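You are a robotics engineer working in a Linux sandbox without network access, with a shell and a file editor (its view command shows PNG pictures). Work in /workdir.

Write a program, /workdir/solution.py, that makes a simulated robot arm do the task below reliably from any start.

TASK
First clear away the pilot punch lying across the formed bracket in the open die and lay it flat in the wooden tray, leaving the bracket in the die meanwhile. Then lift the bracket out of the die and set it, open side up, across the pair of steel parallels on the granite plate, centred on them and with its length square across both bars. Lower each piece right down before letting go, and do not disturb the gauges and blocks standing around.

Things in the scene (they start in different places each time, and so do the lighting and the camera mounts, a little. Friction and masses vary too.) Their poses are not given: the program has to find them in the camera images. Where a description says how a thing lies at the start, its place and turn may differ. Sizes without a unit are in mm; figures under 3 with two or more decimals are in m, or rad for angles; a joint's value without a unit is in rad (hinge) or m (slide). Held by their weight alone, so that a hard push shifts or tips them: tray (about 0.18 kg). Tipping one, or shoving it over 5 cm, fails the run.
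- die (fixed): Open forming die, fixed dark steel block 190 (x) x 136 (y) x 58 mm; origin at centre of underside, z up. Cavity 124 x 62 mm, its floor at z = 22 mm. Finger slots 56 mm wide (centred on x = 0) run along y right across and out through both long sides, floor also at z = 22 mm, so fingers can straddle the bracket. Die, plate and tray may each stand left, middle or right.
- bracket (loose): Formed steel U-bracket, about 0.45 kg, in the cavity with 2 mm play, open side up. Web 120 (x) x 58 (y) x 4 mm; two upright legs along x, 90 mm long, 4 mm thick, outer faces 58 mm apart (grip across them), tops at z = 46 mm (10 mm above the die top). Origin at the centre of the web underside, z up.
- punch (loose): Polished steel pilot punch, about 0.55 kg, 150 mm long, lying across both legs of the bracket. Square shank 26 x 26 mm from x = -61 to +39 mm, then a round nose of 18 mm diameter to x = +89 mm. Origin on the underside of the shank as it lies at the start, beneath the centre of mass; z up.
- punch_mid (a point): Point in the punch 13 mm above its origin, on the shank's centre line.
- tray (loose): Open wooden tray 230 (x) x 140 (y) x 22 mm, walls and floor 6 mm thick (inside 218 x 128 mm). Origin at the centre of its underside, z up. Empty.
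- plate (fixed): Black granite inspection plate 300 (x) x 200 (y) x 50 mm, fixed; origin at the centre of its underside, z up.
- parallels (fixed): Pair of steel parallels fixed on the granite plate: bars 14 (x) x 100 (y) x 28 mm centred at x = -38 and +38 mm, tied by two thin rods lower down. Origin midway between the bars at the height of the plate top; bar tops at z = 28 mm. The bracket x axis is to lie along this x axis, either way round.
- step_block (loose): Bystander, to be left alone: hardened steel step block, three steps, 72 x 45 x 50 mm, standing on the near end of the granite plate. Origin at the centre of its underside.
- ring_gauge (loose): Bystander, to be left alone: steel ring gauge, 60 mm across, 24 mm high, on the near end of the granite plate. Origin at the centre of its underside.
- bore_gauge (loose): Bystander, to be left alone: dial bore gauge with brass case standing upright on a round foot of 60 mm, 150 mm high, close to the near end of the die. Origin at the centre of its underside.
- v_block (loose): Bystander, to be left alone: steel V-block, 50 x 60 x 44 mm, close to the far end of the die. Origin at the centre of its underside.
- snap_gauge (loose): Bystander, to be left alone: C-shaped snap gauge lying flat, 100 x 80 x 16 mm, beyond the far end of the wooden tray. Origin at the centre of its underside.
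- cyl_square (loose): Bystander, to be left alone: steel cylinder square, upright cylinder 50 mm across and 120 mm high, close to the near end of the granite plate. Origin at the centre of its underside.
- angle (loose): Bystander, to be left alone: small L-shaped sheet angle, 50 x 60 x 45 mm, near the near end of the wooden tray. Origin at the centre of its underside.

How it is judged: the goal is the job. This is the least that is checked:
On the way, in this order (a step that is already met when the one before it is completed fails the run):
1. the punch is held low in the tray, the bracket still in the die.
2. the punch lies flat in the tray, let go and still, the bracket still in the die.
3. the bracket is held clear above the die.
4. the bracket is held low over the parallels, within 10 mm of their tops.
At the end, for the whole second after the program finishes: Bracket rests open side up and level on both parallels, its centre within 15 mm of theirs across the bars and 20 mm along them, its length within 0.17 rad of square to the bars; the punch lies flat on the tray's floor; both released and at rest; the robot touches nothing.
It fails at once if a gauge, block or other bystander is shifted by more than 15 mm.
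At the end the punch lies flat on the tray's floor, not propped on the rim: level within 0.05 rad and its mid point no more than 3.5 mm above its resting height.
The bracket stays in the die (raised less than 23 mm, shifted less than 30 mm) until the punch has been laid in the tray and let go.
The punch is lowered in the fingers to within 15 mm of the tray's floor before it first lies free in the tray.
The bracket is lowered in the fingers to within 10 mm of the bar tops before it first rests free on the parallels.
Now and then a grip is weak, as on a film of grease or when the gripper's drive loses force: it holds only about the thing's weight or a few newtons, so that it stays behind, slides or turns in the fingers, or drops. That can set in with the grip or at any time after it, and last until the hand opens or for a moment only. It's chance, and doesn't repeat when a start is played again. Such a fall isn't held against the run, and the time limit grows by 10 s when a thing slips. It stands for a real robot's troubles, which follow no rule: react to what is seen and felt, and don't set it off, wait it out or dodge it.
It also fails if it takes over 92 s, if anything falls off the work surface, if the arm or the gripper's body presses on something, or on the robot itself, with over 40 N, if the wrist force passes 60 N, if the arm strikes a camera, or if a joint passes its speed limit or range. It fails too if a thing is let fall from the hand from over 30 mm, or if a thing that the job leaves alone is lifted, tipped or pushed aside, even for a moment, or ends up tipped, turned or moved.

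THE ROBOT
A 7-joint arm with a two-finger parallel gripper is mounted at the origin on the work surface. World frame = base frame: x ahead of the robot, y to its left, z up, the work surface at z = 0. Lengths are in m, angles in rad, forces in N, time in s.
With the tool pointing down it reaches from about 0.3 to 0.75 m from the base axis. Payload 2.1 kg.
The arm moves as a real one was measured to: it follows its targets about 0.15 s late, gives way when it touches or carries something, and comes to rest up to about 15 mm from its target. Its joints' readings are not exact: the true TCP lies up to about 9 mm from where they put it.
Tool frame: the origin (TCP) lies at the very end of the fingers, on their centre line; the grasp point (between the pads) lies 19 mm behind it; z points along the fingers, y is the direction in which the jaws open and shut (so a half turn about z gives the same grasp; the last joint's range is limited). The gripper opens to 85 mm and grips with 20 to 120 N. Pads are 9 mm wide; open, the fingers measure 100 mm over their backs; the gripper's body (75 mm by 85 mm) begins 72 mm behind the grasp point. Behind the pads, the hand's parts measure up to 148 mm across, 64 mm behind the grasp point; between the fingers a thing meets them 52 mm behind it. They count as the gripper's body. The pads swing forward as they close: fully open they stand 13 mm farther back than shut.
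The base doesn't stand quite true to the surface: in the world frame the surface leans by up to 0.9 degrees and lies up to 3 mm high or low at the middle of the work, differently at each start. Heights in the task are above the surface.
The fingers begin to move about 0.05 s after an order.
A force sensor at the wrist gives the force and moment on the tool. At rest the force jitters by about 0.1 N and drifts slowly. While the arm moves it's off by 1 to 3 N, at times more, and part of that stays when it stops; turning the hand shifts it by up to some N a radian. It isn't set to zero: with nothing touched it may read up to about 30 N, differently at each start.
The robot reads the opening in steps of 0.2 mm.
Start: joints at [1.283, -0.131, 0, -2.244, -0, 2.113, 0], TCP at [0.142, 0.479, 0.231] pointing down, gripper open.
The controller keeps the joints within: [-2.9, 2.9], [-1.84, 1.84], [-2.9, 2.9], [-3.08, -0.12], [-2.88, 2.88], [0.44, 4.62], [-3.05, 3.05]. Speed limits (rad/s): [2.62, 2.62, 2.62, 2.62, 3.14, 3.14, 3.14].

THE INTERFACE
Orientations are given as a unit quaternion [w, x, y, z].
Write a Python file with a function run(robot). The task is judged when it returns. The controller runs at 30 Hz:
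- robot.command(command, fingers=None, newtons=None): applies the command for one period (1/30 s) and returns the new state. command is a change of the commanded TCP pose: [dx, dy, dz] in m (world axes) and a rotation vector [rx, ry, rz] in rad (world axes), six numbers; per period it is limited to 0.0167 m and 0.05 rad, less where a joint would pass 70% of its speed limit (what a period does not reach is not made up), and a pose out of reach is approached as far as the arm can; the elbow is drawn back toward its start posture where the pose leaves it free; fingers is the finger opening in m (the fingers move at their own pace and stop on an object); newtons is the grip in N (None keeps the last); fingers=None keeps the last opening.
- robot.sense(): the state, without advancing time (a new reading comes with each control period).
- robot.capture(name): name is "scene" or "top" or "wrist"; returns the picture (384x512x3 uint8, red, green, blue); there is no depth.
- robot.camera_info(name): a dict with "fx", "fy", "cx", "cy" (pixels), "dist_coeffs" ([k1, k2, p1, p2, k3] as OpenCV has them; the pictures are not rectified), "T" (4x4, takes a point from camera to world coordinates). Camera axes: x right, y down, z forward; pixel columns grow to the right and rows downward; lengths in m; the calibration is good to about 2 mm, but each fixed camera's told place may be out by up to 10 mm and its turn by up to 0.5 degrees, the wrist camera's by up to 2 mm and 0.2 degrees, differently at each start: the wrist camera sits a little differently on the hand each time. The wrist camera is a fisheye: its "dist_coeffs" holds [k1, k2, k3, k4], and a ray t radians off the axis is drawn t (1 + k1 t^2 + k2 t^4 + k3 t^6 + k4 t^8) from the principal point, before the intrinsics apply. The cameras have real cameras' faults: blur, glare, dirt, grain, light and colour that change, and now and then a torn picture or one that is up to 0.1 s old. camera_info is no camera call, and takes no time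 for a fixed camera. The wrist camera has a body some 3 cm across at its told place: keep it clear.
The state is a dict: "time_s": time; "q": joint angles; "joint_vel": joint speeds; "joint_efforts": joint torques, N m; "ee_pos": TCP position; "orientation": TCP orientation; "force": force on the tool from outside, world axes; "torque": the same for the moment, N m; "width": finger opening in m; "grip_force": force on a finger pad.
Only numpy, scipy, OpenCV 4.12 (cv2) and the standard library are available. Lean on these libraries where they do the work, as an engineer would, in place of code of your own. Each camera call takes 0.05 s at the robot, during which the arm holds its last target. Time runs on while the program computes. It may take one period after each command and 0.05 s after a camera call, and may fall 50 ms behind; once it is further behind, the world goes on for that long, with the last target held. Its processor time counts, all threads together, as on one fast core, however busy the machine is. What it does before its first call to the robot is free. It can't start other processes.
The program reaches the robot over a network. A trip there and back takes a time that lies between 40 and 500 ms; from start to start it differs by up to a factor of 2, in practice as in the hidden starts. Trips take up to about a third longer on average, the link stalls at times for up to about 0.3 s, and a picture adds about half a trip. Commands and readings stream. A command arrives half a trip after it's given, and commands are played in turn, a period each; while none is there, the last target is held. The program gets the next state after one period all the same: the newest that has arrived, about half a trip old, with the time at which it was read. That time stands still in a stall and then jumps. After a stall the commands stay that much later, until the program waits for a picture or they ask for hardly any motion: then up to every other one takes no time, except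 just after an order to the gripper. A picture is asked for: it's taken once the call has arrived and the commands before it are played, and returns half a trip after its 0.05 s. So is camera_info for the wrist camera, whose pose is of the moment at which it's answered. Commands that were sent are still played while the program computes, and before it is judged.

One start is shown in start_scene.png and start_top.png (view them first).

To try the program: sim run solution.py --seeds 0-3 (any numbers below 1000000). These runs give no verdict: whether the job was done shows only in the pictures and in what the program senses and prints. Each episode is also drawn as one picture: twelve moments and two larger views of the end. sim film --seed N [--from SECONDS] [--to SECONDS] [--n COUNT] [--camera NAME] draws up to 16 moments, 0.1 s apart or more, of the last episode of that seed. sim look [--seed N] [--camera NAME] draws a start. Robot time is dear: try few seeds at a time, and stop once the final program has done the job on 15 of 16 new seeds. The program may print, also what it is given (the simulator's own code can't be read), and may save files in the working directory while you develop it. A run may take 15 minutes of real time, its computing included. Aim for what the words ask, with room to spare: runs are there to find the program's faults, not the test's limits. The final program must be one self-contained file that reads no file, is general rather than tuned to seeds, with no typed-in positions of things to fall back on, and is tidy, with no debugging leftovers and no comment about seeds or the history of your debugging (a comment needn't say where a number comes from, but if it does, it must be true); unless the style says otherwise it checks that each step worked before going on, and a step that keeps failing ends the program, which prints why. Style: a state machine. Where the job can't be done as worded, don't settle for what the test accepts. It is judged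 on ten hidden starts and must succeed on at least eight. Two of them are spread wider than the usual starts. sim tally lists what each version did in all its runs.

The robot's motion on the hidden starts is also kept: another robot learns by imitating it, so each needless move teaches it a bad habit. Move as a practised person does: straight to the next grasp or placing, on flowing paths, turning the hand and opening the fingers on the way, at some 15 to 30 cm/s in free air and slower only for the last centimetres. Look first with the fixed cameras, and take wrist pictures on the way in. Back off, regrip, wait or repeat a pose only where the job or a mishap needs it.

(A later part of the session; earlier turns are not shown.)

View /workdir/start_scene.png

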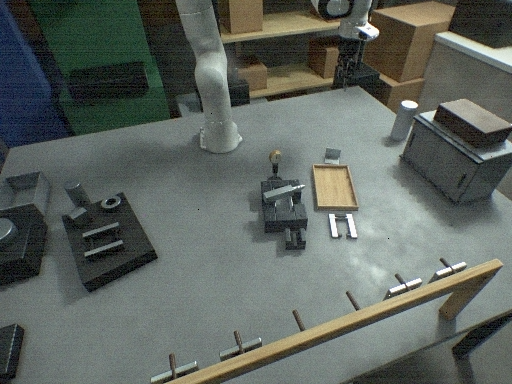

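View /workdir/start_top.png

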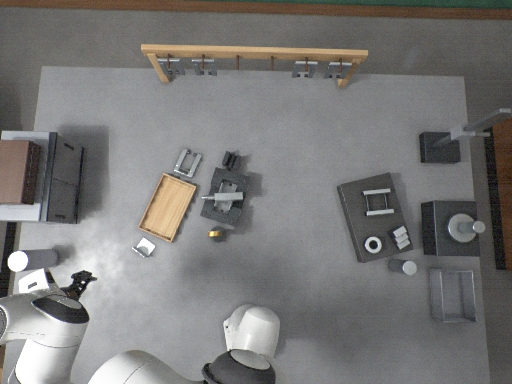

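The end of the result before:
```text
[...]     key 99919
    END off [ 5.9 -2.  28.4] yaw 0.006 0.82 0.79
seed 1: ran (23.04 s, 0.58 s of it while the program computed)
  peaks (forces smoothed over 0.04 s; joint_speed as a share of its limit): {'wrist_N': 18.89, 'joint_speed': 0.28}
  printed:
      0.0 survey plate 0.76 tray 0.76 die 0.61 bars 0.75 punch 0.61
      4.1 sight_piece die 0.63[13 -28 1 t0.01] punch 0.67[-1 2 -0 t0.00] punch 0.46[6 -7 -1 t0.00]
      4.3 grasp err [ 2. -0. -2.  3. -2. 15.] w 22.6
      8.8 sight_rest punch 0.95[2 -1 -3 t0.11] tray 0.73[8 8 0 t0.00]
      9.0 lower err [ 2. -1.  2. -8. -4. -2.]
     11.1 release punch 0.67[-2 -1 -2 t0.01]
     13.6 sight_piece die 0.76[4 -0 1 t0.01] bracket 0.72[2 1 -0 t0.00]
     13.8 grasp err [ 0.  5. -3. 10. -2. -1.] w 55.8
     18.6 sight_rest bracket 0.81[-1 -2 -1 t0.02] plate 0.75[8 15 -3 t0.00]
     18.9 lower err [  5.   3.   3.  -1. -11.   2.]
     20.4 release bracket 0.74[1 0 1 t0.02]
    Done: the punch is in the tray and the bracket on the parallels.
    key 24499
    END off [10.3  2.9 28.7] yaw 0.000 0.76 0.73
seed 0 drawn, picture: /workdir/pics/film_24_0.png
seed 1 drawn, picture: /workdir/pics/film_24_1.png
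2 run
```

View /workdir/pics/film_24_0.png

```bash
cd /workdir; cat > dev/show.py <<'E'
import sys; sys.path.insert(0,'.'); sys.path.insert(0,'dev')
from solution import *
import pickle
np.set_printoptions(precision=3,suppress=True,linewidth=200)
SH={'die':DIE,'bracket':BRACKET,'punch':PUNCH,'tray':TRAY,'plate':PLATE,'bars':PARALLELS}
def load(k): return pickle.load(open(f'data/r{k}.pkl','rb'))
def place(s,y=0):
    T=pose(*s['ee_pos']); T[:3,:3]=Rotation.from_quat(s['orientation'],scalar_first=True).as_matrix(); return hand_place(T,y)
def draw(v,items,sc=2):
    im=cv2.resize(v.picture,None,fx=sc,fy=sc,interpolation=cv2.INTER_CUBIC)
    for sh,T in items:
        pts=apply(T,sh.edges).reshape(-1,3); ok=~sh.hides(T,pts,v.T[:3,3])
        if ok.any():
          for u in v.project(pts[ok][::2]): cv2.circle(im,tuple(np.round((u+.5)*sc-.5).astype(int).tolist()),1,(0,255,0) if sh in(PUNCH,BRACKET) else (255,0,0),-1)
    return im
def pics(keys,cols=4):
    ims=[]
    for k in keys:
      d=load(k)
      for n,(st,cam,p,s0,s1,at) in enumerate(d['pics']):
        if cam!='wrist': continue
        fs=[f for f in d['fits'] if f[1]==n and np.linalg.norm(f[6][:3,3]-s1['ee_pos'])<.3]; bs={}
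        for f in fs:
            if f[2] not in bs or f[5]>bs[f[2]][5]: bs[f[2]]=f
        v=View(p,d['info']['wrist'],fs[0][6] if fs else np.eye(4),True)
        im=draw(v,[(SH[a],f[4]) for a,f in bs.items()])[90:630,272:752].copy(); cv2.putText(im,f'{k} {st} {s1["time_s"]:.1f}',(5,20),0,.6,(255,255,0),2); ims.append(im)
    while len(ims)%cols: ims.append(ims[0]*0)
    cv2.imwrite('pics/a.png',np.vstack([np.hstack(ims[r:r+cols]) for r in range(0,len(ims),cols)])[:,:,::-1])
def log(k,t0,t1,n=2):
    L=load(k)['log']
    for i in range(1,len(L),n):
        st,ref,trim,s,f=L[i]
        if t0<=s['time_s']<=t1:
            p=place(s,ref[5]); o=L[i-1][3]; v=np.linalg.norm(s['ee_pos']-o['ee_pos'])/max(1e-3,s['time_s']-o['time_s'])
            print('%.2f %-8s'%(s['time_s'],st[:8]),p[:3],'v%.2f'%v,((p-ref)*1e3).round(0),(trim[:3]*1e3).round(0),s['force'].round(1),'w%.1f g%.0f'%(s['width']*1e3,s['grip_force']))
if __name__=='__main__':
    if sys.argv[1]=='p': pics(sys.argv[2:])
    else: log(sys.argv[2],float(sys.argv[3]),float(sys.argv[4]),int(sys.argv[5]) if len(sys.argv)>5 else 2)
E
python3 dev/show.py p 99919 24499; python3 dev/show.py l 24499 3.3 22
```

View /workdir/pics/a.png

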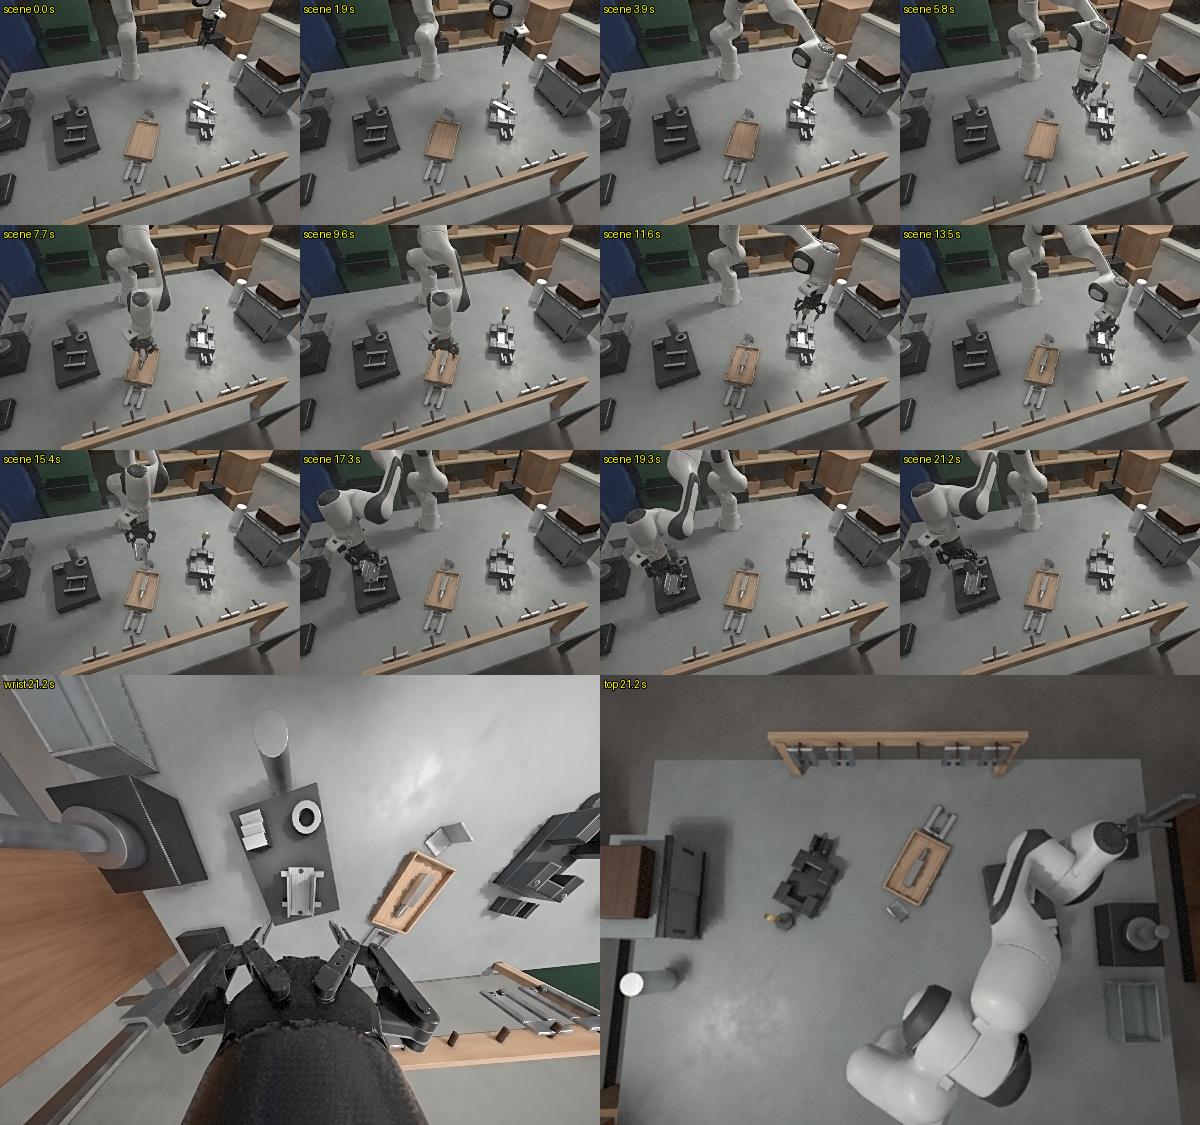

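```text
3.31 approach [ 0.408 -0.031  0.211] v0.30 [-35.  57.   9.  -7. -19. 177.] [ 6.  5. -3.] [-3.6 -2.2 -2.3] w56.1 g0
3.38 approach [ 0.418 -0.048  0.208] v0.30 [-34.  57.   9. -17. -17. 181.] [ 6.  5. -3.] [-3.6 -4.3 -2.8] w56.1 g0
3.44 approach [ 0.427 -0.064  0.206] v0.29 [-33.  57.   8. -23. -14. 183.] [ 7.  5. -3.] [-2.3 -4.   0.7] w56.1 g0
3.51 approach [ 0.437 -0.08   0.203] v0.28 [-32.  57.   7. -25. -10. 184.] [ 7.  6. -3.] [-5.2 -3.2 -1.1] w56.1 g0
3.58 approach [ 0.446 -0.096  0.201] v0.28 [-32.  58.   7. -26.  -6. 185.] [ 7.  6. -4.] [-4.  -3.2 -3.5] w56.1 g0
3.64 approach [ 0.455 -0.112  0.198] v0.28 [-31.  58.   7. -25.  -3. 184.] [ 7.  6. -4.] [-1.9 -3.3 -4.4] w56.1 g0
3.71 approach [ 0.464 -0.128  0.196] v0.28 [-31.  58.   7. -22.   0. 183.] [ 7.  6. -3.] [-3.4 -3.  -2.2] w56.1 g0
3.77 approach [ 0.472 -0.144  0.194] v0.28 [-31.  59.   7. -19.   2. 181.] [ 7.  7. -3.] [-2.7 -1.8 -1.9] w56.1 g0
3.84 approach [ 0.481 -0.16   0.192] v0.28 [-31.  58.   7. -16.   2. 177.] [ 7.  7. -3.] [-3.7 -1.7 -2.5] w56.1 g0
3.91 approach [ 0.49  -0.176  0.19 ] v0.28 [-28.  54.   7. -13.   1. 163.] [ 7.  7. -3.] [-6.  -2.4 -2.8] w56.1 g0
3.98 approach [ 0.499 -0.193  0.188] v0.28 [-24.  47.   6. -12.  -2. 141.] [ 7.  7. -3.] [-5.4 -1.9 -4.4] w56.1 g0
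4.04 approach [ 0.508 -0.209  0.186] v0.27 [-18.  37.   5. -12.  -5. 114.] [ 7.  7. -3.] [-3.5 -1.5 -1.6] w56.1 g0
4.10 approach [ 0.516 -0.221  0.183] v0.25 [-13.  28.   3. -13.  -8.  88.] [ 6.  7. -3.] [-4.  -2.8 -1.8] w56.1 g0
4.32 grasp    [ 0.532 -0.247  0.175] v0.13 [  3.   3.  -5. -14.  -3.   9.] [ 6.  7. -3.] [-2.4 -3.3 -2.4] w56.1 g0
4.38 grasp    [ 0.534 -0.248  0.174] v0.03 [  4.   4.  -4. -12.   1.   1.] [ 5.  6. -2.] [-3.2 -2.2 -1.7] w56.1 g0
4.44 grasp    [ 0.535 -0.247  0.174] v0.02 [  3.   8.   0. -11.   3.  -3.] [ 5.  5. -1.] [-3.4 -2.3 -1.7] w56.1 g0
4.52 grasp    [ 0.535 -0.246  0.174] v0.01 [ 1. 14.  7. -8.  4. -5.] [ 4.  5. -1.] [-2.9 -1.5 -1.6] w56.1 g0
4.58 grasp    [ 0.535 -0.248  0.174] v0.02 [-2. 19. 14. -7.  4. -8.] [ 3.  4. -1.] [-3.1 -1.6 -0.7] w56.1 g0
4.64 grasp    [ 0.534 -0.25   0.173] v0.06 [ -7.  25.  22.  -5.   4. -14.] [ 2.  3. -0.] [-2.6 -1.6 -0.7] w56.1 g0
4.72 grasp    [ 0.533 -0.256  0.169] v0.10 [-12.  27.  28.  -2.   9. -24.] [ 2.  3. -0.] [-3.2 -2.  -0.9] w56.1 g0
4.78 grasp    [ 0.532 -0.262  0.163] v0.14 [-16.  26.  31.   3.  14. -29.] [ 2.  2. -0.] [-3.9 -2.2 -1.2] w56.1 g0
4.85 grasp    [ 0.531 -0.269  0.155] v0.17 [-18.  24.  33.   7.  21. -31.] [2. 2. 0.] [-3.2 -1.5 -0.7] w56.1 g0
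4.91 grasp    [ 0.533 -0.276  0.147] v0.19 [-19.  20.  34.  10.  25. -31.] [4. 2. 1.] [-4.1 -2.5 -1.6] w56.1 g0
4.98 grasp    [ 0.536 -0.284  0.135] v0.20 [-16.  14.  30.  10.  27. -27.] [5. 2. 1.] [-4.7 -3.8 -0.1] w56.1 g0
5.04 grasp    [ 0.539 -0.288  0.125] v0.19 [-13.   9.  27.  10.  28. -23.] [7. 2. 2.] [-4.6 -2.6 -1.6] w56.1 g0
5.12 grasp    [ 0.543 -0.292  0.113] v0.17 [ -9.   6.  22.  10.  28. -17.] [8. 2. 2.] [-3.5 -3.  -2.1] w56.1 g0
5.18 grasp    [ 0.546 -0.293  0.104] v0.14 [ -6.   5.  18.   9.  26. -11.] [9. 2. 2.] [-3.2 -2.4 -1.3] w56.1 g0
5.25 grasp    [ 0.549 -0.293  0.096] v0.12 [-3.  5. 15.  7. 24. -6.] [10.  1.  2.] [-3.4 -1.4 -3.8] w56.1 g0
5.32 grasp    [ 0.551 -0.293  0.09 ] v0.09 [-1.  5. 12.  6. 20. -1.] [10.  1.  2.] [-4.1 -2.1 -1.7] w56.1 g0
5.38 grasp    [ 0.553 -0.293  0.086] v0.07 [ 1.  5. 10.  5. 16.  2.] [10.  0.  2.] [-3.8 -2.3 -2.8] w56.1 g0
5.45 grasp    [ 0.554 -0.294  0.083] v0.05 [ 2.  4.  8.  4. 12.  4.] [10. -1.  2.] [-3.2 -2.  -2.3] w56.1 g0
5.52 grasp    [ 0.555 -0.295  0.081] v0.04 [3. 3. 6. 4. 7. 5.] [10. -1.  2.] [-3.6 -1.9 -1.3] w56.1 g0
5.58 grasp    [ 0.556 -0.296  0.079] v0.03 [4. 2. 5. 5. 3. 5.] [ 9. -2.  2.] [-3.3 -1.8 -2. ] w56.1 g0
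5.64 grasp    [ 0.556 -0.297  0.079] v0.02 [4. 1. 4. 5. 0. 4.] [ 9. -2.  2.] [-3.2 -2.  -2.2] w56.1 g0
5.71 grasp    [ 0.556 -0.298  0.078] v0.01 [ 4.  0.  3.  7. -3.  3.] [ 8. -2.  2.] [-3.9 -2.2 -2.4] w56.1 g0
5.78 grasp    [ 0.557 -0.298  0.077] v0.01 [ 4. -0.  3.  8. -5.  1.] [ 7. -2.  2.] [-3.5 -2.  -2. ] w56.1 g0
5.85 grasp    [ 0.557 -0.298  0.077] v0.01 [ 5. -0.  2. 10. -7.  0.] [ 6. -2.  2.] [-3.7 -2.1 -1.8] w56.1 g0
5.91 grasp    [ 0.557 -0.298  0.077] v0.01 [ 5. -0.  2. 11. -9.  0.] [ 6. -2.  2.] [-4.  -1.7 -2. ] w56.1 g0
5.98 grasp    [ 0.557 -0.298  0.076] v0.01 [  5.   0.   1.  13. -10.  -0.] [ 5. -2.  2.] [-4.4 -2.4 -1.8] w56.1 g0
6.05 grasp    [ 0.557 -0.297  0.075] v0.01 [  5.   1.   1.  14. -11.  -0.] [ 4. -2.  2.] [-3.5 -2.2 -1.4] w56.1 g0
6.12 grasp    [ 0.557 -0.297  0.075] v0.01 [  5.   1.   0.  15. -11.   0.] [ 3. -2.  2.] [-3.6 -1.7 -1.8] w56.1 g0
6.18 grasp    [ 0.557 -0.297  0.074] v0.01 [  4.   1.  -1.  15. -11.   2.] [ 3. -2.  2.] [-3.7 -2.  -1.6] w56.1 g0
6.24 grasp    [ 0.556 -0.297  0.074] v0.01 [  4.   1.  -1.  14. -10.   5.] [ 2. -2.  2.] [-3.8 -1.7 -1.5] w56.1 g0
6.31 grasp    [ 0.556 -0.297  0.073] v0.01 [ 3.  1. -2. 12. -8.  8.] [ 1. -2.  2.] [-3.6 -2.  -1.9] w56.1 g0
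6.38 grasp    [ 0.555 -0.298  0.073] v0.01 [ 3.  0. -2. 10. -6. 12.] [ 1. -3.  2.] [-4.1 -1.9 -2.1] w56.1 g0
6.44 grasp    [ 0.555 -0.298  0.072] v0.01 [ 3. -0. -2.  8. -5. 14.] [ 1. -3.  2.] [-3.5 -1.8 -1.9] w56.1 g0
6.51 grasp    [ 0.554 -0.298  0.072] v0.01 [ 2. -0. -2.  6. -3. 15.] [ 1. -3.  2.] [-3.2 -2.3 -1.9] w48.7 g0
6.58 grasp    [ 0.554 -0.298  0.072] v0.00 [ 2. -1. -2.  5. -2. 15.] [ 1. -3.  2.] [-3.8 -1.8 -1.6] w38.9 g0
6.65 grasp    [ 0.554 -0.298  0.072] v0.00 [ 2. -1. -2.  4. -1. 15.] [ 1. -3.  2.] [-2.9 -1.5 -1.4] w27.6 g1
6.71 grasp    [ 0.554 -0.298  0.073] v0.02 [ 2. -1. -1.  3. -2. 15.] [ 1. -3.  2.] [-3.6 -2.8 -3.9] w22.6 g81
6.78 grasp    [ 0.554 -0.298  0.073] v0.00 [ 2. -0. -2.  3. -2. 15.] [ 1. -3.  2.] [-4.5 -1.2  0.6] w22.6 g82
6.85 carry    [ 0.554 -0.298  0.073] v0.00 [ 2. -0. -3.  3. -2. 15.] [ 0. -2.  2.] [-3.5 -1.8 -0.8] w22.6 g82
6.91 carry    [ 0.554 -0.298  0.073] v0.00 [ 2. -0. -6.  3. -2. 15.] [ 0. -2.  3.] [-3.4 -2.  -1.2] w22.6 g82
6.98 carry    [ 0.554 -0.298  0.073] v0.00 [  2.  -0. -13.   3.  -2.  15.] [-0. -2.  3.] [-3.1 -2.1 -3.2] w22.6 g82
7.05 carry    [ 0.554 -0.298  0.073] v0.00 [  2.  -0. -23.   3.  -2.  14.] [-0. -2.  3.] [-3.2 -2.  -5.7] w22.6 g81
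7.12 carry    [ 0.554 -0.299  0.074] v0.02 [  2.  -2. -35.   1.  -2.  10.] [-1. -2.  3.] [-4.4 -1.1 -7.2] w22.6 g81
7.18 carry    [ 0.555 -0.3    0.078] v0.06 [  2.  -6. -47.  -3.  -6.   0.] [-1. -2.  4.] [-4.9 -1.6 -9.4] w22.6 g81
7.24 carry    [ 0.557 -0.301  0.084] v0.13 [  4. -12. -57.  -9. -14. -13.] [-1. -2.  4.] [-3.9 -3.3 -9.9] w22.6 g81
7.31 carry    [ 0.559 -0.301  0.096] v0.19 [  5. -19. -62. -14. -23. -30.] [-2. -1.  4.] [-4.5 -4.1 -8.6] w22.6 g81
7.38 carry    [ 0.561 -0.299  0.111] v0.26 [  5. -27. -59. -15. -28. -51.] [-4. -1.  4.] [-5.1 -3.5 -7.9] w22.6 g81
7.45 carry    [ 0.562 -0.293  0.133] v0.31 [  5. -34. -48. -13. -32. -74.] [-5. -0.  4.] [-2.5 -3.2 -4.7] w22.6 g81
7.52 carry    [ 0.563 -0.284  0.152] v0.32 [  3. -40. -37.  -9. -32. -96.] [-7.  0.  3.] [-4.  -3.7 -5.1] w22.6 g81
7.58 carry    [ 0.563 -0.273  0.17 ] v0.31 [   0.  -45.  -25.   -3.  -30. -117.] [-8.  1.  3.] [-5.1 -3.4 -4.9] w22.6 g81
7.64 carry    [ 0.563 -0.26   0.182] v0.29 [  -2.  -50.  -16.    3.  -25. -139.] [-9.  1.  3.] [-5.9 -3.8 -4.2] w22.6 g81
7.72 carry    [ 0.564 -0.241  0.192] v0.28 [  -4.  -49.   -7.    8.  -17. -152.] [-10.   2.   2.] [-3.5 -3.6 -3.7] w22.6 g81
7.78 carry    [ 0.565 -0.225  0.196] v0.29 [  -6.  -52.   -5.   11.  -10. -169.] [-10.   2.   1.] [-4.1 -4.4 -3.3] w22.6 g81
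7.85 carry    [ 0.566 -0.203  0.196] v0.30 [  -7.  -48.   -5.   13.   -0. -173.] [-10.   1.   0.] [-5.5 -1.3 -5.9] w22.6 g81
7.91 carry    [ 0.568 -0.185  0.195] v0.31 [  -8.  -48.   -7.   14.    6. -182.] [-11.   0.   0.] [-4.  -3.1 -4.7] w22.6 g81
7.98 carry    [ 0.57  -0.162  0.192] v0.30 [  -8.  -44.  -10.   14.   14. -175.] [-11.  -0.   1.] [-4.3 -2.2 -5.2] w22.6 g81
8.05 carry    [ 0.572 -0.144  0.191] v0.28 [  -9.  -44.  -11.   13.   19. -172.] [-10.  -1.   2.] [-4.8 -0.6 -8.9] w22.6 g81
8.12 carry    [ 0.574 -0.126  0.19 ] v0.27 [ -10.  -45.  -11.   12.   22. -166.] [-10.  -2.   4.] [-2.7 -1.9 -6.9] w22.6 g81
8.18 carry    [ 0.576 -0.108  0.191] v0.26 [ -10.  -46.   -9.   10.   22. -160.] [-10.  -3.   5.] [-3.3 -3.1 -7.8] w22.6 g81
8.24 carry    [ 0.578 -0.093  0.193] v0.26 [ -11.  -49.   -6.    8.   20. -160.] [-9. -4.  7.] [-3.9 -2.5 -7.8] w22.6 g81
8.31 carry    [ 0.581 -0.076  0.195] v0.27 [ -11.  -50.   -3.    6.   17. -153.] [-8. -4.  8.] [-4.9 -1.9 -5.5] w22.6 g81
8.38 carry    [ 0.583 -0.055  0.197] v0.27 [ -12.  -48.    1.    5.   14. -139.] [-8. -5.  9.] [-3.8 -4.2 -4.4] w22.6 g81
8.45 carry    [ 0.585 -0.037  0.198] v0.28 [ -13.  -48.    4.    3.   13. -133.] [-7. -5.  9.] [-1.5 -3.5 -6.6] w22.6 g81
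8.52 carry    [ 0.586 -0.019  0.198] v0.27 [ -14.  -47.    6.    2.   12. -126.] [-6. -5.  9.] [-3.8 -3.3 -6.8] w22.6 g81
8.58 carry    [ 0.586 -0.001  0.199] v0.27 [ -16.  -44.    8.    0.   12. -112.] [-5. -5.  9.] [-2.4 -2.1 -7.3] w22.6 g81
8.65 carry    [0.586 0.017 0.198] v0.26 [-18. -37.   9.  -2.  12. -91.] [-3. -6.  8.] [-3.5 -2.9 -6.2] w22.6 g81
8.71 carry    [0.586 0.031 0.198] v0.24 [-19. -30.  10.  -4.  12. -71.] [-2. -6.  7.] [-3.  -3.5 -7.1] w22.6 g81
8.78 carry    [0.587 0.047 0.196] v0.20 [-19. -18.   9.  -6.  10. -38.] [ 0. -6.  6.] [-2.1 -2.6 -7. ] w22.6 g81
8.85 carry    [0.589 0.057 0.194] v0.15 [-17.  -9.   7.  -7.   8. -11.] [ 2. -7.  5.] [-2.5 -3.3 -6.2] w22.6 g81
9.04 lower    [0.597 0.065 0.187] v0.05 [-9. -1.  2. -8.  4. 28.] [ 3. -7.  5.] [-1.9 -4.1 -7.4] w22.6 g81
9.10 lower    [0.598 0.064 0.186] v0.03 [-8. -4.  5. -8.  5. 31.] [ 5. -6.  5.] [-2.3 -4.5 -7.1] w22.6 g81
9.17 lower    [0.599 0.063 0.185] v0.02 [-8. -7. 10. -8.  5. 32.] [ 6. -6.  5.] [-2.5 -4.6 -6.4] w22.6 g81
9.24 lower    [0.6   0.063 0.184] v0.02 [ -7. -10.  18.  -8.   3.  30.] [ 7. -6.  5.] [-2.2 -4.3 -5.4] w22.6 g81
9.31 lower    [0.602 0.063 0.182] v0.06 [ -7. -13.  26.  -6.   3.  31.] [ 8. -6.  5.] [-2.4 -4.3 -5.6] w22.6 g81
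9.38 lower    [0.603 0.065 0.176] v0.10 [ -7. -15.  33.  -5.   2.  33.] [ 9. -5.  5.] [-3.4 -5.7 -5.3] w22.6 g81
9.44 lower    [0.605 0.069 0.168] v0.15 [ -7. -16.  37.  -2.   3.  34.] [ 9. -5.  5.] [-3.1 -4.3 -4.1] w22.6 g81
9.51 lower    [0.607 0.073 0.157] v0.19 [ -7. -16.  39.   1.   5.  33.] [10. -4.  5.] [-3.  -4.7 -6. ] w22.6 g81
9.57 lower    [0.608 0.079 0.143] v0.22 [ -6. -14.  38.   4.   7.  29.] [10. -4.  6.] [-2.1 -2.5 -4.7] w22.6 g81
9.64 lower    [0.61  0.084 0.13 ] v0.22 [ -5. -12.  35.   6.   8.  25.] [10. -4.  6.] [-3.  -4.7 -7.2] w22.6 g81
9.71 lower    [0.612 0.089 0.116] v0.22 [-4. -9. 33.  8.  9. 20.] [11. -3.  6.] [-2.  -3.6 -5.7] w22.6 g81
9.78 lower    [0.613 0.093 0.103] v0.20 [-4. -6. 30.  8.  8. 15.] [11. -3.  6.] [-2.6 -4.4 -5.9] w22.6 g81
9.84 lower    [0.614 0.096 0.091] v0.18 [-3. -3. 28.  7.  7. 10.] [11. -3.  6.] [-2.1 -4.4 -5.7] w22.6 g81
9.91 lower    [0.615 0.098 0.081] v0.16 [-2. -1. 26.  5.  6.  6.] [11. -3.  6.] [-2.5 -3.7 -7.2] w22.6 g81
9.97 lower    [0.616 0.099 0.071] v0.15 [-1. -0. 22.  4.  5.  2.] [11. -4.  6.] [-2.8 -3.4 -7.4] w22.6 g81
10.04 lower    [0.617 0.099 0.062] v0.13 [ 0. -0. 19.  2.  3. -2.] [11. -4.  6.] [-1.1 -4.1 -6.5] w22.6 g81
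10.10 lower    [0.617 0.099 0.055] v0.12 [ 1. -1. 16.  1.  2. -4.] [11. -4.  6.] [-1.1 -3.9 -7.2] w22.6 g81
10.18 lower    [0.618 0.098 0.048] v0.10 [ 2. -1. 12. -0.  1. -6.] [11. -4.  6.] [-2.3 -3.5 -6.4] w22.6 g81
10.24 lower    [0.619 0.098 0.042] v0.07 [ 2. -2.  9. -1. -0. -7.] [11. -4.  6.] [-2.3 -4.3 -6.2] w22.6 g81
10.30 lower    [0.619 0.097 0.039] v0.06 [ 2. -2.  8. -2. -1. -8.] [10. -3.  6.] [-1.3 -5.  -7. ] w22.6 g81
10.38 lower    [0.619 0.098 0.036] v0.04 [ 3. -2.  8. -2. -2. -7.] [10. -3.  6.] [-2.1 -4.3 -6.7] w22.6 g81
10.43 lower    [0.619 0.098 0.034] v0.03 [ 3. -2.  9. -3. -3. -6.] [10. -3.  6.] [-2.4 -4.1 -6. ] w22.6 g81
10.50 lower    [0.619 0.098 0.032] v0.03 [ 3. -1. 10. -4. -3. -6.] [ 9. -2.  6.] [-2.  -4.1 -6.5] w22.6 g81
10.57 lower    [0.619 0.099 0.03 ] v0.03 [ 3. -1. 10. -4. -3. -4.] [ 9. -2.  6.] [-2.5 -3.9 -6.8] w22.6 g81
10.63 lower    [0.619 0.099 0.028] v0.04 [ 2. -1. 11. -5. -3. -4.] [ 8. -2.  6.] [-2.1 -4.2 -7. ] w22.6 g81
10.70 lower    [0.619 0.099 0.026] v0.04 [ 2. -1. 11. -6. -2. -3.] [ 8. -2.  6.] [-2.6 -4.3 -5.9] w22.6 g81
10.77 lower    [0.618 0.099 0.023] v0.04 [ 1. -1. 11. -6. -2. -3.] [ 8. -2.  6.] [-3.  -3.7 -6.9] w22.6 g81
10.84 lower    [0.618 0.099 0.02 ] v0.03 [ 1. -1. 11. -6. -2. -3.] [ 7. -2.  6.] [-2.2 -3.3 -2.3] w22.6 g82
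10.91 lower    [0.618 0.099 0.019] v0.01 [ 1. -1. 12. -7. -3. -2.] [ 7. -2.  6.] [-1.2 -3.5 -0.8] w22.6 g82
10.97 lower    [0.618 0.099 0.019] v0.00 [ 2. -1. 15. -7. -3. -2.] [ 7. -1.  6.] [-1.4 -3.5 -0.2] w22.6 g82
11.03 lower    [0.618 0.099 0.018] v0.01 [ 2. -1. 17. -7. -4. -2.] [ 7. -1.  6.] [-1.4 -3.5  0.7] w22.6 g82
11.11 lower    [0.618 0.099 0.017] v0.02 [ 2. -1. 19. -8. -4. -2.] [ 6. -1.  6.] [-1.  -3.2  2.5] w22.6 g82
11.18 release  [0.618 0.099 0.016] v0.02 [ 2. -1.  1. -8. -4. -2.] [ 6. -1.  6.] [-0.8 -3.3  3.3] w22.6 g82
11.23 release  [0.619 0.099 0.014] v0.03 [ 2. -1. -1. -8. -5. -2.] [ 6. -1.  6.] [-1.1 -3.4 -0.8] w25.1 g22
11.31 release  [0.619 0.099 0.014] v0.01 [ 2. -1. -1. -8. -6. -2.] [ 6. -1.  6.] [-2.7 -3.5 -1.8] w36.2 g0
11.50 approach [0.621 0.098 0.017] v0.01 [  5.  -1.   1.  -8. -12.  -2.] [ 6. -1.  6.] [-2.4 -4.2 -1.7] w56.1 g0
11.57 approach [0.621 0.098 0.017] v0.00 [  5.  -1.  -2.  -8. -12.  -2.] [ 5. -1.  5.] [-2.5 -4.2 -1.9] w60.8 g0
11.62 approach [0.621 0.099 0.017] v0.00 [  5.  -1.  -9.  -9. -12.  -2.] [ 4. -1.  5.] [-2.4 -4.2 -1.8] w69.4 g0
11.70 approach [0.622 0.099 0.018] v0.01 [  5.  -1. -18.  -9. -13.  -2.] [ 3. -1.  5.] [-2.8 -4.3 -2.7] w80.7 g0
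11.76 approach [0.623 0.099 0.02 ] v0.05 [  6.  -1. -30.  -8. -16.  -2.] [ 3. -0.  5.] [-2.1 -4.4 -2.6] w84.9 g0
11.82 approach [0.625 0.099 0.025] v0.10 [  8.  -1. -41.  -7. -24.  -2.] [ 1. -0.  5.] [-2.1 -3.5 -2.7] w85.1 g0
11.90 approach [0.628 0.099 0.035] v0.16 [ 11.  -0. -49.  -6. -33.  -4.] [-0. -0.  5.] [-2.8 -3.2 -1.5] w85.1 g0
11.97 approach [0.629 0.099 0.049] v0.22 [ 13.   1. -54.  -6. -36.  -8.] [-2. -0.  5.] [-1.1 -5.8 -3.2] w85.1 g0
12.03 approach [0.63  0.099 0.066] v0.28 [ 14.   4. -54.  -6. -37. -14.] [-3. -0.  5.] [-0.8 -4.2 -2.6] w85.1 g0
12.10 approach [0.629 0.099 0.087] v0.31 [ 14.   8. -50.  -6. -34. -20.] [-5.  0.  5.] [ 0.4 -2.3 -4.7] w85.1 g0
12.17 approach [0.627 0.097 0.108] v0.32 [ 14.  14. -45.  -7. -30. -26.] [-7.  0.  5.] [-2.2 -2.1 -2.4] w85.1 g0
12.23 approach [0.624 0.094 0.129] v0.31 [ 12.  22. -38.  -8. -25. -34.] [-8. -0.  5.] [-2.6 -1.7 -0.6] w85.1 g0
12.29 approach [0.62  0.09  0.145] v0.29 [ 12.  30. -32. -10. -19. -44.] [-10.  -1.   5.] [-1.6 -3.4 -0.7] w85.1 g0
12.36 approach [0.616 0.082 0.161] v0.27 [ 11.  37. -24. -12. -13. -52.] [-11.  -2.   4.] [-1.9 -2.9 -1. ] w85.1 g0
12.43 approach [0.612 0.07  0.174] v0.27 [ 10.  42. -16. -14.  -5. -60.] [-11.  -3.   3.] [-2.9 -3.7  0.4] w85.1 g0
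12.50 approach [0.608 0.053 0.185] v0.28 [  9.  42.  -7. -15.   3. -65.] [-12.  -3.   2.] [-3.7 -3.   1.8] w85.1 g0
12.56 approach [0.605 0.037 0.19 ] v0.29 [ 10.  45.  -3. -15.   9. -72.] [-12.  -4.   0.] [-1.3 -3.5  0.5] w85.1 g0
12.63 approach [0.6   0.015 0.193] v0.30 [  9.  41.  -1. -13.  15. -73.] [-12.  -4.  -1.] [-2.1 -4.1  0.7] w85.1 g0
12.70 approach [ 0.596 -0.005  0.193] v0.31 [  9.  39.  -2. -11.  20. -73.] [-12.  -4.  -2.] [-2.8 -4.7  1.9] w85.1 g0
12.77 approach [ 0.591 -0.024  0.191] v0.31 [  7.  38.  -4.  -8.  27. -72.] [-12.  -4.  -2.] [-3.2 -6.2 -0. ] w85.1 g0
12.83 approach [ 0.585 -0.043  0.19 ] v0.29 [  5.  38.  -6.  -5.  33. -69.] [-12.  -3.  -1.] [-1.6 -4.3 -1.6] w85.1 g0
12.89 approach [ 0.581 -0.059  0.189] v0.27 [  4.  40.  -7.  -2.  36. -69.] [-11.  -3.  -1.] [-1.  -4.9 -1.8] w85.1 g0
12.97 approach [ 0.575 -0.077  0.189] v0.26 [  3.  40.  -6.   1.  38. -62.] [-11.  -3.   0.] [-1.6 -3.7 -0.5] w85.1 g0
13.03 approach [ 0.571 -0.092  0.19 ] v0.26 [  2.  44.  -4.   3.  37. -61.] [-10.  -3.   1.] [-3.1 -3.7 -1.2] w85.1 g0
13.10 approach [ 0.566 -0.111  0.192] v0.27 [  1.  42.  -1.   5.  36. -54.] [-8. -4.  2.] [-2.6 -2.5 -1.3] w85.1 g0
13.17 approach [ 0.562 -0.129  0.193] v0.28 [  0.  43.   1.   6.  33. -51.] [-7. -4.  3.] [-1.8 -2.6  0.3] w85.1 g0
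13.23 approach [ 0.558 -0.148  0.194] v0.28 [ -0.  42.   4.   8.  28. -48.] [-6. -4.  3.] [ 0.8 -4.4 -1.2] w85.1 g0
13.30 approach [ 0.554 -0.166  0.194] v0.28 [ -0.  42.   6.   8.  22. -46.] [-4. -4.  2.] [-0.2 -3.  -1.3] w85.1 g0
13.36 approach [ 0.55  -0.182  0.193] v0.27 [ -1.  42.   8.   9.  16. -44.] [-3. -5.  2.] [-1.1 -4.3 -2. ] w85.1 g0
13.43 approach [ 0.546 -0.199  0.193] v0.27 [ -2.  37.   9.   9.   9. -36.] [-1. -5.  1.] [-1.5 -5.6 -2.7] w85.1 g0
13.49 approach [ 0.542 -0.216  0.192] v0.26 [ -5.  29.  10.   9.   2. -26.] [ 0. -5.  0.] [-3.7 -6.  -1.4] w85.1 g0
13.57 approach [ 0.538 -0.233  0.19 ] v0.22 [ -7.  18.   8.   8.  -5. -11.] [ 2. -5. -1.] [-2.1 -6.2 -0.3] w85.1 g0
13.62 approach [ 0.536 -0.243  0.187] v0.17 [-9. 10.  6.  8. -8. -0.] [ 4. -6. -2.] [-1.8 -6.1 -1.5] w85.1 g0
13.82 grasp    [ 0.538 -0.259  0.18 ] v0.04 [ -7.  -5.   0.   7. -12.  29.] [ 5. -6. -2.] [-0.7 -5.3 -3.2] w85.1 g0
13.88 grasp    [ 0.539 -0.259  0.179] v0.03 [ -6.  -4.   4.   6. -11.  33.] [ 6. -6. -3.] [-0.9 -5.3 -2.1] w85.1 g0
13.96 grasp    [ 0.541 -0.258  0.178] v0.03 [ -4.  -1.   9.   6. -11.  35.] [ 7. -5. -3.] [-1.6 -3.9 -1.5] w85.1 g0
14.03 grasp    [ 0.542 -0.258  0.177] v0.03 [ -3.   2.  17.   6. -11.  37.] [ 7. -5. -4.] [-1.3 -4.7 -1.4] w85.1 g0
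14.09 grasp    [ 0.543 -0.258  0.174] v0.06 [-2.  5. 25.  6. -9. 36.] [ 8. -4. -4.] [-1.3 -4.2 -0.5] w85.1 g0
14.15 grasp    [ 0.543 -0.259  0.169] v0.10 [-2.  8. 32.  6. -6. 36.] [ 8. -4. -4.] [-0.4 -4.2 -0.1] w85.1 g0
14.22 grasp    [ 0.544 -0.261  0.159] v0.15 [-2.  9. 35.  4. -2. 33.] [ 9. -3. -5.] [-2.2 -4.6  1.5] w85.1 g0
14.29 grasp    [ 0.544 -0.264  0.146] v0.19 [-1.  8. 35.  3.  2. 30.] [ 9. -3. -5.] [-1.4 -3.7  0.1] w85.1 g0
14.36 grasp    [ 0.544 -0.268  0.132] v0.22 [-1.  7. 32.  1.  6. 24.] [ 9. -3. -5.] [-2.2 -4.6 -0.8] w85.1 g0
14.43 grasp    [ 0.545 -0.272  0.118] v0.23 [-1.  5. 28.  0.  9. 19.] [ 9. -3. -5.] [-1.1 -4.7 -2.1] w85.1 g0
14.49 grasp    [ 0.545 -0.275  0.104] v0.21 [-0.  2. 23. -0. 11. 14.] [ 9. -3. -5.] [-1.7 -3.3 -3.6] w85.1 g0
14.56 grasp    [ 0.545 -0.277  0.092] v0.18 [-0.  0. 19. -1. 11. 10.] [ 9. -3. -5.] [-1.9 -3.6 -3.2] w85.1 g0
14.62 grasp    [ 0.546 -0.278  0.082] v0.14 [ 1. -1. 15. -1. 11.  7.] [ 9. -2. -5.] [-1.  -4.  -1.9] w85.1 g0
14.69 grasp    [ 0.547 -0.279  0.074] v0.12 [ 1. -2. 13. -1.  9.  4.] [ 9. -2. -5.] [-1.1 -5.1 -2.4] w85.1 g0
14.76 grasp    [ 0.548 -0.279  0.067] v0.10 [ 2. -2. 11. -0.  7.  3.] [ 9. -2. -5.] [-0.6 -4.2 -2.3] w85.1 g0
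14.82 grasp    [ 0.548 -0.279  0.062] v0.09 [ 3. -1. 10. -0.  5.  2.] [ 8. -1. -5.] [-1.4 -4.9 -2.3] w85.1 g0
14.89 grasp    [ 0.548 -0.278  0.056] v0.08 [ 3. -1.  9.  0.  3.  2.] [ 8. -1. -5.] [-0.9 -5.1 -1.7] w85.1 g0
14.96 grasp    [ 0.548 -0.278  0.051] v0.07 [ 3. -0.  9.  1.  1.  1.] [ 8. -1. -5.] [-1.8 -5.2 -2.3] w85.1 g0
15.02 grasp    [ 0.548 -0.277  0.047] v0.06 [ 2. -0.  9.  1.  0.  1.] [ 7. -1. -5.] [-1.6 -5.5 -1.6] w85.1 g0
15.09 grasp    [ 0.547 -0.277  0.043] v0.06 [ 2.  0.  7.  1. -1.  0.] [ 7. -1. -5.] [-1.5 -5.1 -1.1] w85.1 g0
15.15 grasp    [ 0.547 -0.277  0.039] v0.06 [ 1.  0.  5.  1. -2. -0.] [ 7. -1. -5.] [-1.7 -5.2 -2.1] w85.1 g0
15.22 grasp    [ 0.546 -0.277  0.035] v0.05 [ 1.  0.  3.  1. -2. -1.] [ 6. -1. -5.] [-2.2 -4.5 -2.8] w85.1 g0
15.28 grasp    [ 0.546 -0.277  0.032] v0.04 [ 1.  0. -0.  1. -3. -1.] [ 6. -1. -5.] [-1.8 -4.  -2.5] w85.1 g0
15.36 grasp    [ 0.546 -0.277  0.03 ] v0.03 [ 1.  0. -3.  1. -4. -1.] [ 6. -1. -5.] [-1.2 -5.  -2.3] w81.4 g0
15.42 grasp    [ 0.546 -0.277  0.029] v0.01 [ 1.  0. -4.  2. -4. -1.] [ 6. -1. -5.] [-1.1 -4.8 -1.9] w72.8 g0
15.48 grasp    [ 0.546 -0.275  0.029] v0.07 [ 0.  2. -4.  6. -3. -2.] [ 6. -1. -5.] [-9.6  3.1  7.3] w63.0 g5
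15.53 grasp    [ 0.545 -0.272  0.029] v0.07 [-0.  5. -3. 10. -1.  0.] [ 6. -1. -5.] [-5.9 -0.8  0.8] w56.1 g71
15.62 grasp    [ 0.545 -0.272  0.029] v0.00 [ 0.  5. -3. 10. -2. -1.] [ 6. -1. -5.] [-5.4  2.1  4.8] w55.8 g92
15.68 carry    [ 0.545 -0.272  0.029] v0.00 [ 0.  5. -4. 11. -3. -1.] [ 6. -1. -5.] [-5.8  0.7  4.2] w55.8 g91
15.76 carry    [ 0.545 -0.272  0.029] v0.00 [ 0.  5. -8. 11. -3. -1.] [ 6. -2. -4.] [-6.2  0.4  4.7] w55.8 g91
15.82 carry    [ 0.545 -0.272  0.029] v0.00 [  0.   6. -14.  11.  -3.  -1.] [ 6. -3. -3.] [-6.2  0.3  5.1] w55.8 g91
15.89 carry    [ 0.545 -0.272  0.03 ] v0.00 [  0.   5. -24.  12.  -3.  -1.] [ 6. -4. -3.] [-5.5  0.1  2.8] w55.8 g91
15.96 carry    [ 0.546 -0.272  0.03 ] v0.00 [  0.   5. -38.  12.  -4.  -2.] [ 6. -5. -2.] [-4.3 -0.3 -1.3] w55.8 g91
16.02 carry    [ 0.546 -0.272  0.03 ] v0.01 [  0.   5. -54.  12.  -4.  -2.] [ 6. -6. -2.] [-4.5  0.1 -6.4] w55.8 g90
16.09 carry    [ 0.546 -0.272  0.031] v0.03 [  1.   5. -70.  12.  -6.  -1.] [ 6. -7. -2.] [ -6.3   1.3 -10.1] w55.8 g90
16.16 carry    [ 0.547 -0.272  0.035] v0.08 [  2.   3. -84.  12.  -7.  -0.] [ 6. -8. -2.] [ -7.2   3.1 -11.1] w55.8 g90
16.23 carry    [ 0.547 -0.272  0.045] v0.17 [  2.  -1. -92.  15.  -6.   2.] [ 6. -9. -2.] [ -9.4   2.2 -12.2] w55.8 g90
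16.29 carry    [ 0.547 -0.272  0.06 ] v0.26 [  3.  -8. -93.  18.  -5.   7.] [  5. -10.  -2.] [ -8.2   2.2 -10.8] w55.8 g90
16.35 carry    [ 0.549 -0.274  0.079] v0.34 [  7. -18. -89.  16. -12.  12.] [  5. -10.  -2.] [-4.2 -4.2 -9.6] w55.8 g90
16.43 carry    [ 0.557 -0.279  0.108] v0.41 [ 16. -36. -72.   1. -36.  19.] [  4. -11.  -2.] [ 0.1 -6.4 -6.1] w55.8 g90
16.49 carry    [ 0.561 -0.279  0.132] v0.35 [ 21. -50. -56.  -6. -47.  26.] [  2. -10.  -2.] [-1.4 -6.8 -5.6] w55.8 g90
16.56 carry    [ 0.56  -0.275  0.152] v0.29 [ 22. -62. -42.  -7. -49.  33.] [ 1. -8. -3.] [-2.  -6.6 -7. ] w55.8 g90
16.62 carry    [ 0.558 -0.266  0.167] v0.26 [ 23. -70. -31.  -5. -45.  39.] [-1. -7. -4.] [-1.5 -7.  -4.5] w55.8 g90
16.69 carry    [ 0.555 -0.253  0.177] v0.26 [ 23. -75. -22.  -2. -37.  46.] [-3. -5. -5.] [-0.3 -6.8 -5. ] w55.8 g90
16.75 carry    [ 0.553 -0.238  0.183] v0.29 [ 23. -79. -18.   2. -27.  53.] [-4. -4. -6.] [-2.5 -5.3 -4.7] w55.8 g90
16.82 carry    [ 0.55  -0.215  0.186] v0.32 [ 22. -75. -15.   6. -14.  57.] [-6. -4. -7.] [-1.2 -3.8 -7.7] w55.8 g90
16.89 carry    [ 0.546 -0.193  0.187] v0.33 [ 20. -71. -16.   9.  -2.  61.] [-8. -5. -6.] [ 0.  -4.6 -6.1] w55.8 g90
16.96 carry    [ 0.542 -0.172  0.186] v0.33 [ 19. -68. -18.  11.   9.  63.] [-9. -5. -5.] [-0.3 -4.5 -4.3] w55.8 g90
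17.02 carry    [ 0.539 -0.154  0.184] v0.31 [ 17. -69. -20.  11.  17.  66.] [-11.  -6.  -3.] [-0.6 -3.7 -7. ] w55.8 g90
17.08 carry    [ 0.534 -0.135  0.184] v0.29 [ 15. -68. -21.  11.  25.  66.] [-12.  -6.  -1.] [-2.  -4.6 -9.2] w55.8 g90
17.16 carry    [ 0.529 -0.114  0.184] v0.27 [ 12. -67. -21.  10.  29.  63.] [-13.  -7.   0.] [-0.8 -2.8 -7.9] w55.8 g90
17.23 carry    [ 0.525 -0.097  0.187] v0.27 [ 10. -68. -19.   9.  30.  61.] [-13.  -7.   2.] [-1.3 -4.3 -9.9] w55.8 g90
17.29 carry    [ 0.521 -0.079  0.19 ] v0.28 [  9. -69. -16.   6.  28.  59.] [-14.  -7.   4.] [-0.9 -5.6 -7.6] w55.8 g90
17.35 carry    [ 0.517 -0.064  0.193] v0.28 [  7. -72. -13.   3.  26.  59.] [-14.  -7.   5.] [-1.9 -5.7 -8.9] w55.8 g90
17.43 carry    [ 0.512 -0.043  0.196] v0.29 [  5. -69.  -9.  -1.  23.  55.] [-13.  -7.   7.] [-2.9 -5.5 -8.5] w55.8 g90
17.49 carry    [ 0.508 -0.025  0.199] v0.29 [  3. -70.  -7.  -5.  21.  53.] [-12.  -7.   8.] [-1.2 -5.1 -7.3] w55.8 g90
17.56 carry    [ 0.504 -0.006  0.201] v0.28 [  1. -70.  -4. -10.  18.  52.] [-11.  -7.   9.] [-1.3 -3.  -8.2] w55.8 g90
17.62 carry    [0.5   0.012 0.203] v0.28 [ -1. -70.  -2. -14.  15.  51.] [-10.  -7.  10.] [-2.9 -4.  -6.5] w55.8 g90
17.68 carry    [0.497 0.027 0.204] v0.27 [ -1. -73.  -0. -18.  13.  51.] [-8. -7. 10.] [-3.6 -4.1 -5.8] w55.8 g90
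17.76 carry    [0.494 0.047 0.206] v0.27 [ -2. -72.   2. -21.   9.  49.] [-7. -7. 10.] [-2.5 -4.1 -6.4] w55.8 g90
17.82 carry    [0.492 0.065 0.207] v0.27 [ -2. -72.   3. -24.   6.  48.] [-5. -7. 10.] [-1.7 -3.8 -6.9] w55.8 g90
17.88 carry    [0.49  0.08  0.207] v0.27 [ -2. -75.   4. -26.   5.  49.] [-3. -6. 10.] [-0.  -3.4 -5.4] w55.8 g90
17.96 carry    [0.486 0.1   0.207] v0.26 [ -3. -74.   5. -28.   4.  47.] [-2. -6. 10.] [-1.5 -3.5 -7.7] w55.8 g90
18.02 carry    [0.483 0.115 0.207] v0.26 [ -3. -78.   6. -29.   2.  48.] [-0. -6.  9.] [-2.2 -3.7 -7. ] w55.8 g90
18.09 carry    [0.48  0.134 0.207] v0.26 [ -4. -77.   8. -29.  -3.  46.] [ 2. -6.  9.] [-0.7 -5.2 -6.8] w55.8 g90
18.16 carry    [0.478 0.151 0.208] v0.26 [ -4. -78.   9. -28.  -9.  46.] [ 3. -5.  8.] [-2.4 -3.9 -6.6] w55.8 g90
18.22 carry    [0.477 0.167 0.208] v0.27 [ -3. -81.  11. -25. -13.  47.] [ 5. -5.  7.] [-1.6 -4.2 -5.4] w55.8 g90
18.29 carry    [0.476 0.187 0.207] v0.27 [ -2. -79.  11. -20. -16.  46.] [ 7. -5.  6.] [-2.2 -3.7 -7.2] w55.8 g90
18.35 carry    [0.475 0.203 0.205] v0.28 [ -0. -81.  11. -14. -17.  46.] [ 8. -5.  5.] [-1.8 -3.6 -6.3] w55.8 g90
18.43 carry    [0.474 0.224 0.203] v0.28 [  0. -74.  10.  -6. -17.  41.] [10. -4.  4.] [-2.3 -4.  -6.2] w55.8 g90
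18.48 carry    [0.473 0.241 0.201] v0.29 [  1. -69.   9.   1. -14.  37.] [11. -4.  4.] [-3.6 -4.2 -5.8] w55.8 g90
18.55 carry    [0.472 0.26  0.198] v0.29 [  1. -57.   7.  10. -10.  29.] [13. -4.  3.] [-3.7 -3.9 -5.2] w55.8 g90
18.62 carry    [0.471 0.28  0.195] v0.27 [ -0. -41.   4.  19.  -4.  18.] [14. -4.  3.] [-3.5 -4.1 -7.5] w55.8 g90
18.88 lower    [0.475 0.319 0.188] v0.15 [ 4. -3. -3. 32.  4. -8.] [14. -4.  3.] [-2.8 -2.7 -6.5] w55.8 g90
18.95 lower    [0.477 0.321 0.186] v0.04 [  6.  -4.  -2.  32.   4. -12.] [14. -4.  4.] [-2.  -3.1 -7.7] w55.8 g90
19.02 lower    [0.479 0.32  0.186] v0.03 [  8.  -8.   2.  32.   3. -14.] [12. -4.  4.] [-2.4 -4.2 -7.2] w55.8 g90
19.08 lower    [0.481 0.319 0.186] v0.02 [  8. -14.   8.  30.   1. -15.] [11. -3.  4.] [-1.7 -5.3 -7. ] w55.8 g90
19.15 lower    [0.481 0.32  0.185] v0.03 [  7. -20.  14.  26.   0. -14.] [ 9. -3.  5.] [-1.9 -6.3 -7.3] w55.8 g90
19.22 lower    [0.479 0.323 0.183] v0.08 [  4. -24.  22.  21.   1. -11.] [ 8. -2.  5.] [-1.8 -5.6 -5.6] w55.8 g90
19.28 lower    [0.475 0.329 0.178] v0.13 [ -0. -25.  27.  13.   4.  -7.] [ 7. -2.  6.] [-1.4 -5.  -6.7] w55.8 g90
19.35 lower    [0.472 0.335 0.171] v0.16 [ -5. -23.  30.   4.   9.  -4.] [ 7. -1.  6.] [-3.3 -4.5 -6.7] w55.8 g90
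19.42 lower    [0.469 0.343 0.163] v0.18 [ -8. -19.  31.  -4.  14.  -1.] [ 7. -1.  6.] [-2.9 -3.7 -5.9] w55.8 g90
19.48 lower    [0.468 0.349 0.154] v0.19 [-10. -14.  31.  -8.  16.   1.] [ 8. -1.  6.] [-3.7 -3.8 -6.8] w55.8 g90
19.54 lower    [0.468 0.355 0.143] v0.18 [ -9.  -9.  28. -11.  18.   2.] [ 9. -1.  7.] [-3.2 -4.5 -7.3] w55.8 g90
19.62 lower    [0.47  0.358 0.13 ] v0.17 [ -7.  -5.  23. -12.  18.   2.] [11. -1.  7.] [-4.  -3.  -6.9] w55.8 g90
19.68 lower    [0.473 0.359 0.12 ] v0.16 [ -5.  -4.  19. -13.  18.   1.] [12. -0.  7.] [-4.2 -4.2 -7.4] w55.8 g90
19.75 lower    [0.475 0.359 0.111] v0.13 [ -2.  -4.  15. -12.  17.  -1.] [12.  0.  7.] [-2.6 -5.2 -7.6] w55.8 g90
19.82 lower    [0.478 0.358 0.104] v0.10 [  1.  -5.  11. -11.  15.  -2.] [12.  1.  7.] [-1.2 -5.  -7.7] w55.8 g90
19.88 lower    [0.48  0.358 0.1  ] v0.07 [  3.  -5.   9. -10.  12.  -3.] [12.  2.  7.] [-1.8 -4.5 -7.4] w55.8 g90
19.94 lower    [0.481 0.359 0.096] v0.05 [ 4. -4.  8. -8. 10. -3.] [12.  2.  7.] [-2.3 -4.4 -7.6] w55.8 g90
20.01 lower    [0.482 0.36  0.094] v0.04 [ 4. -3.  9. -7.  7. -3.] [11.  3.  7.] [-2.5 -4.4 -7.3] w55.8 g90
20.08 lower    [0.482 0.362 0.092] v0.04 [ 5. -1.  9. -6.  4. -2.] [10.  3.  7.] [-3.  -3.8 -7. ] w55.8 g90
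20.15 lower    [0.481 0.364 0.09 ] v0.03 [ 4.  0. 10. -5.  1. -1.] [10.  4.  7.] [-2.9 -3.7 -6.5] w55.8 g90
20.22 lower    [0.481 0.364 0.088] v0.04 [ 4.  1. 11. -5. -1.  0.] [9. 4. 7.] [-2.9 -3.1 -6.4] w55.8 g90
20.28 lower    [0.481 0.365 0.086] v0.02 [ 4.  2. 12. -3. -5.  1.] [8. 3. 7.] [-3.6 -4.3 -1.1] w55.8 g90
20.35 lower    [0.482 0.366 0.086] v0.01 [ 5.  2. 14. -2. -9.  2.] [8. 3. 7.] [-3.6 -5.2  1.7] w55.8 g91
20.42 release  [0.483 0.366 0.086] v0.01 [  5.   3.   2.  -1. -13.   2.] [7. 3. 7.] [-3.5 -4.5  3.5] w55.8 g91
20.48 release  [0.483 0.367 0.086] v0.01 [  6.   3.   2.   0. -16.   2.] [7. 3. 7.] [-4.1 -5.3  6.7] w55.8 g91
20.55 release  [0.483 0.366 0.085] v0.04 [  5.   2.   0.  -2. -15.   2.] [7. 3. 7.] [-3.1 -4.8 -2.6] w64.2 g0
20.62 release  [0.483 0.365 0.085] v0.01 [  6.   2.   0.  -3. -16.   2.] [7. 3. 7.] [-2.6 -4.5 -1.8] w74.3 g0
20.80 withdraw [0.484 0.365 0.087] v0.01 [  7.   2.   1.  -4. -22.   3.] [7. 3. 7.] [-2.6 -4.5 -1.7] w85.1 g0
20.87 withdraw [0.484 0.365 0.087] v0.00 [  7.   2.  -3.  -5. -23.   3.] [7. 3. 7.] [-2.6 -4.4 -1.7] w85.1 g0
20.94 withdraw [0.484 0.365 0.087] v0.01 [  7.   2. -10.  -5. -23.   3.] [7. 3. 7.] [-2.6 -4.2 -2.3] w85.1 g0
21.01 withdraw [0.485 0.365 0.088] v0.02 [  8.   2. -18.  -5. -26.   3.] [7. 3. 7.] [-2.4 -3.6 -2.3] w85.1 g0
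21.07 withdraw [0.486 0.366 0.092] v0.06 [  9.   2. -26.  -3. -31.   3.] [7. 3. 7.] [-3.4 -4.8 -2.4] w85.1 g0
21.14 withdraw [0.489 0.367 0.098] v0.11 [ 12.   4. -33.   2. -40.   1.] [7. 3. 7.] [-2.6 -3.7 -3.9] w85.1 g0
21.20 withdraw [0.491 0.369 0.106] v0.15 [ 13.   5. -38.   6. -46.  -1.] [7. 3. 7.] [-3.3 -3.2 -4.4] w85.1 g0
21.27 withdraw [0.492 0.369 0.118] v0.19 [ 15.   6. -39.   8. -51.  -5.] [7. 3. 7.] [-2.  -3.1 -3.8] w85.1 g0
21.34 withdraw [0.493 0.37  0.134] v0.23 [ 16.   6. -33.   9. -55.  -9.] [7. 3. 7.] [-1.9 -3.8 -2.3] w85.1 g0
21.40 withdraw [0.493 0.37  0.148] v0.23 [ 16.   6. -27.   8. -58. -13.] [7. 3. 7.] [-3.6 -5.4 -1.2] w85.1 g0
21.48 withdraw [0.493 0.369 0.164] v0.21 [ 15.   6. -16.   7. -60. -15.] [7. 3. 7.] [-2.  -3.9 -1.7] w85.1 g0
21.54 withdraw [0.492 0.368 0.176] v0.17 [ 14.   5.  -8.   7. -61. -16.] [7. 3. 7.] [-3.2 -3.7 -1. ] w85.1 g0
21.60 withdraw [0.491 0.368 0.184] v0.12 [ 14.   4.  -1.   6. -60. -17.] [7. 3. 7.] [-4.1 -5.  -0.8] w85.1 g0
```

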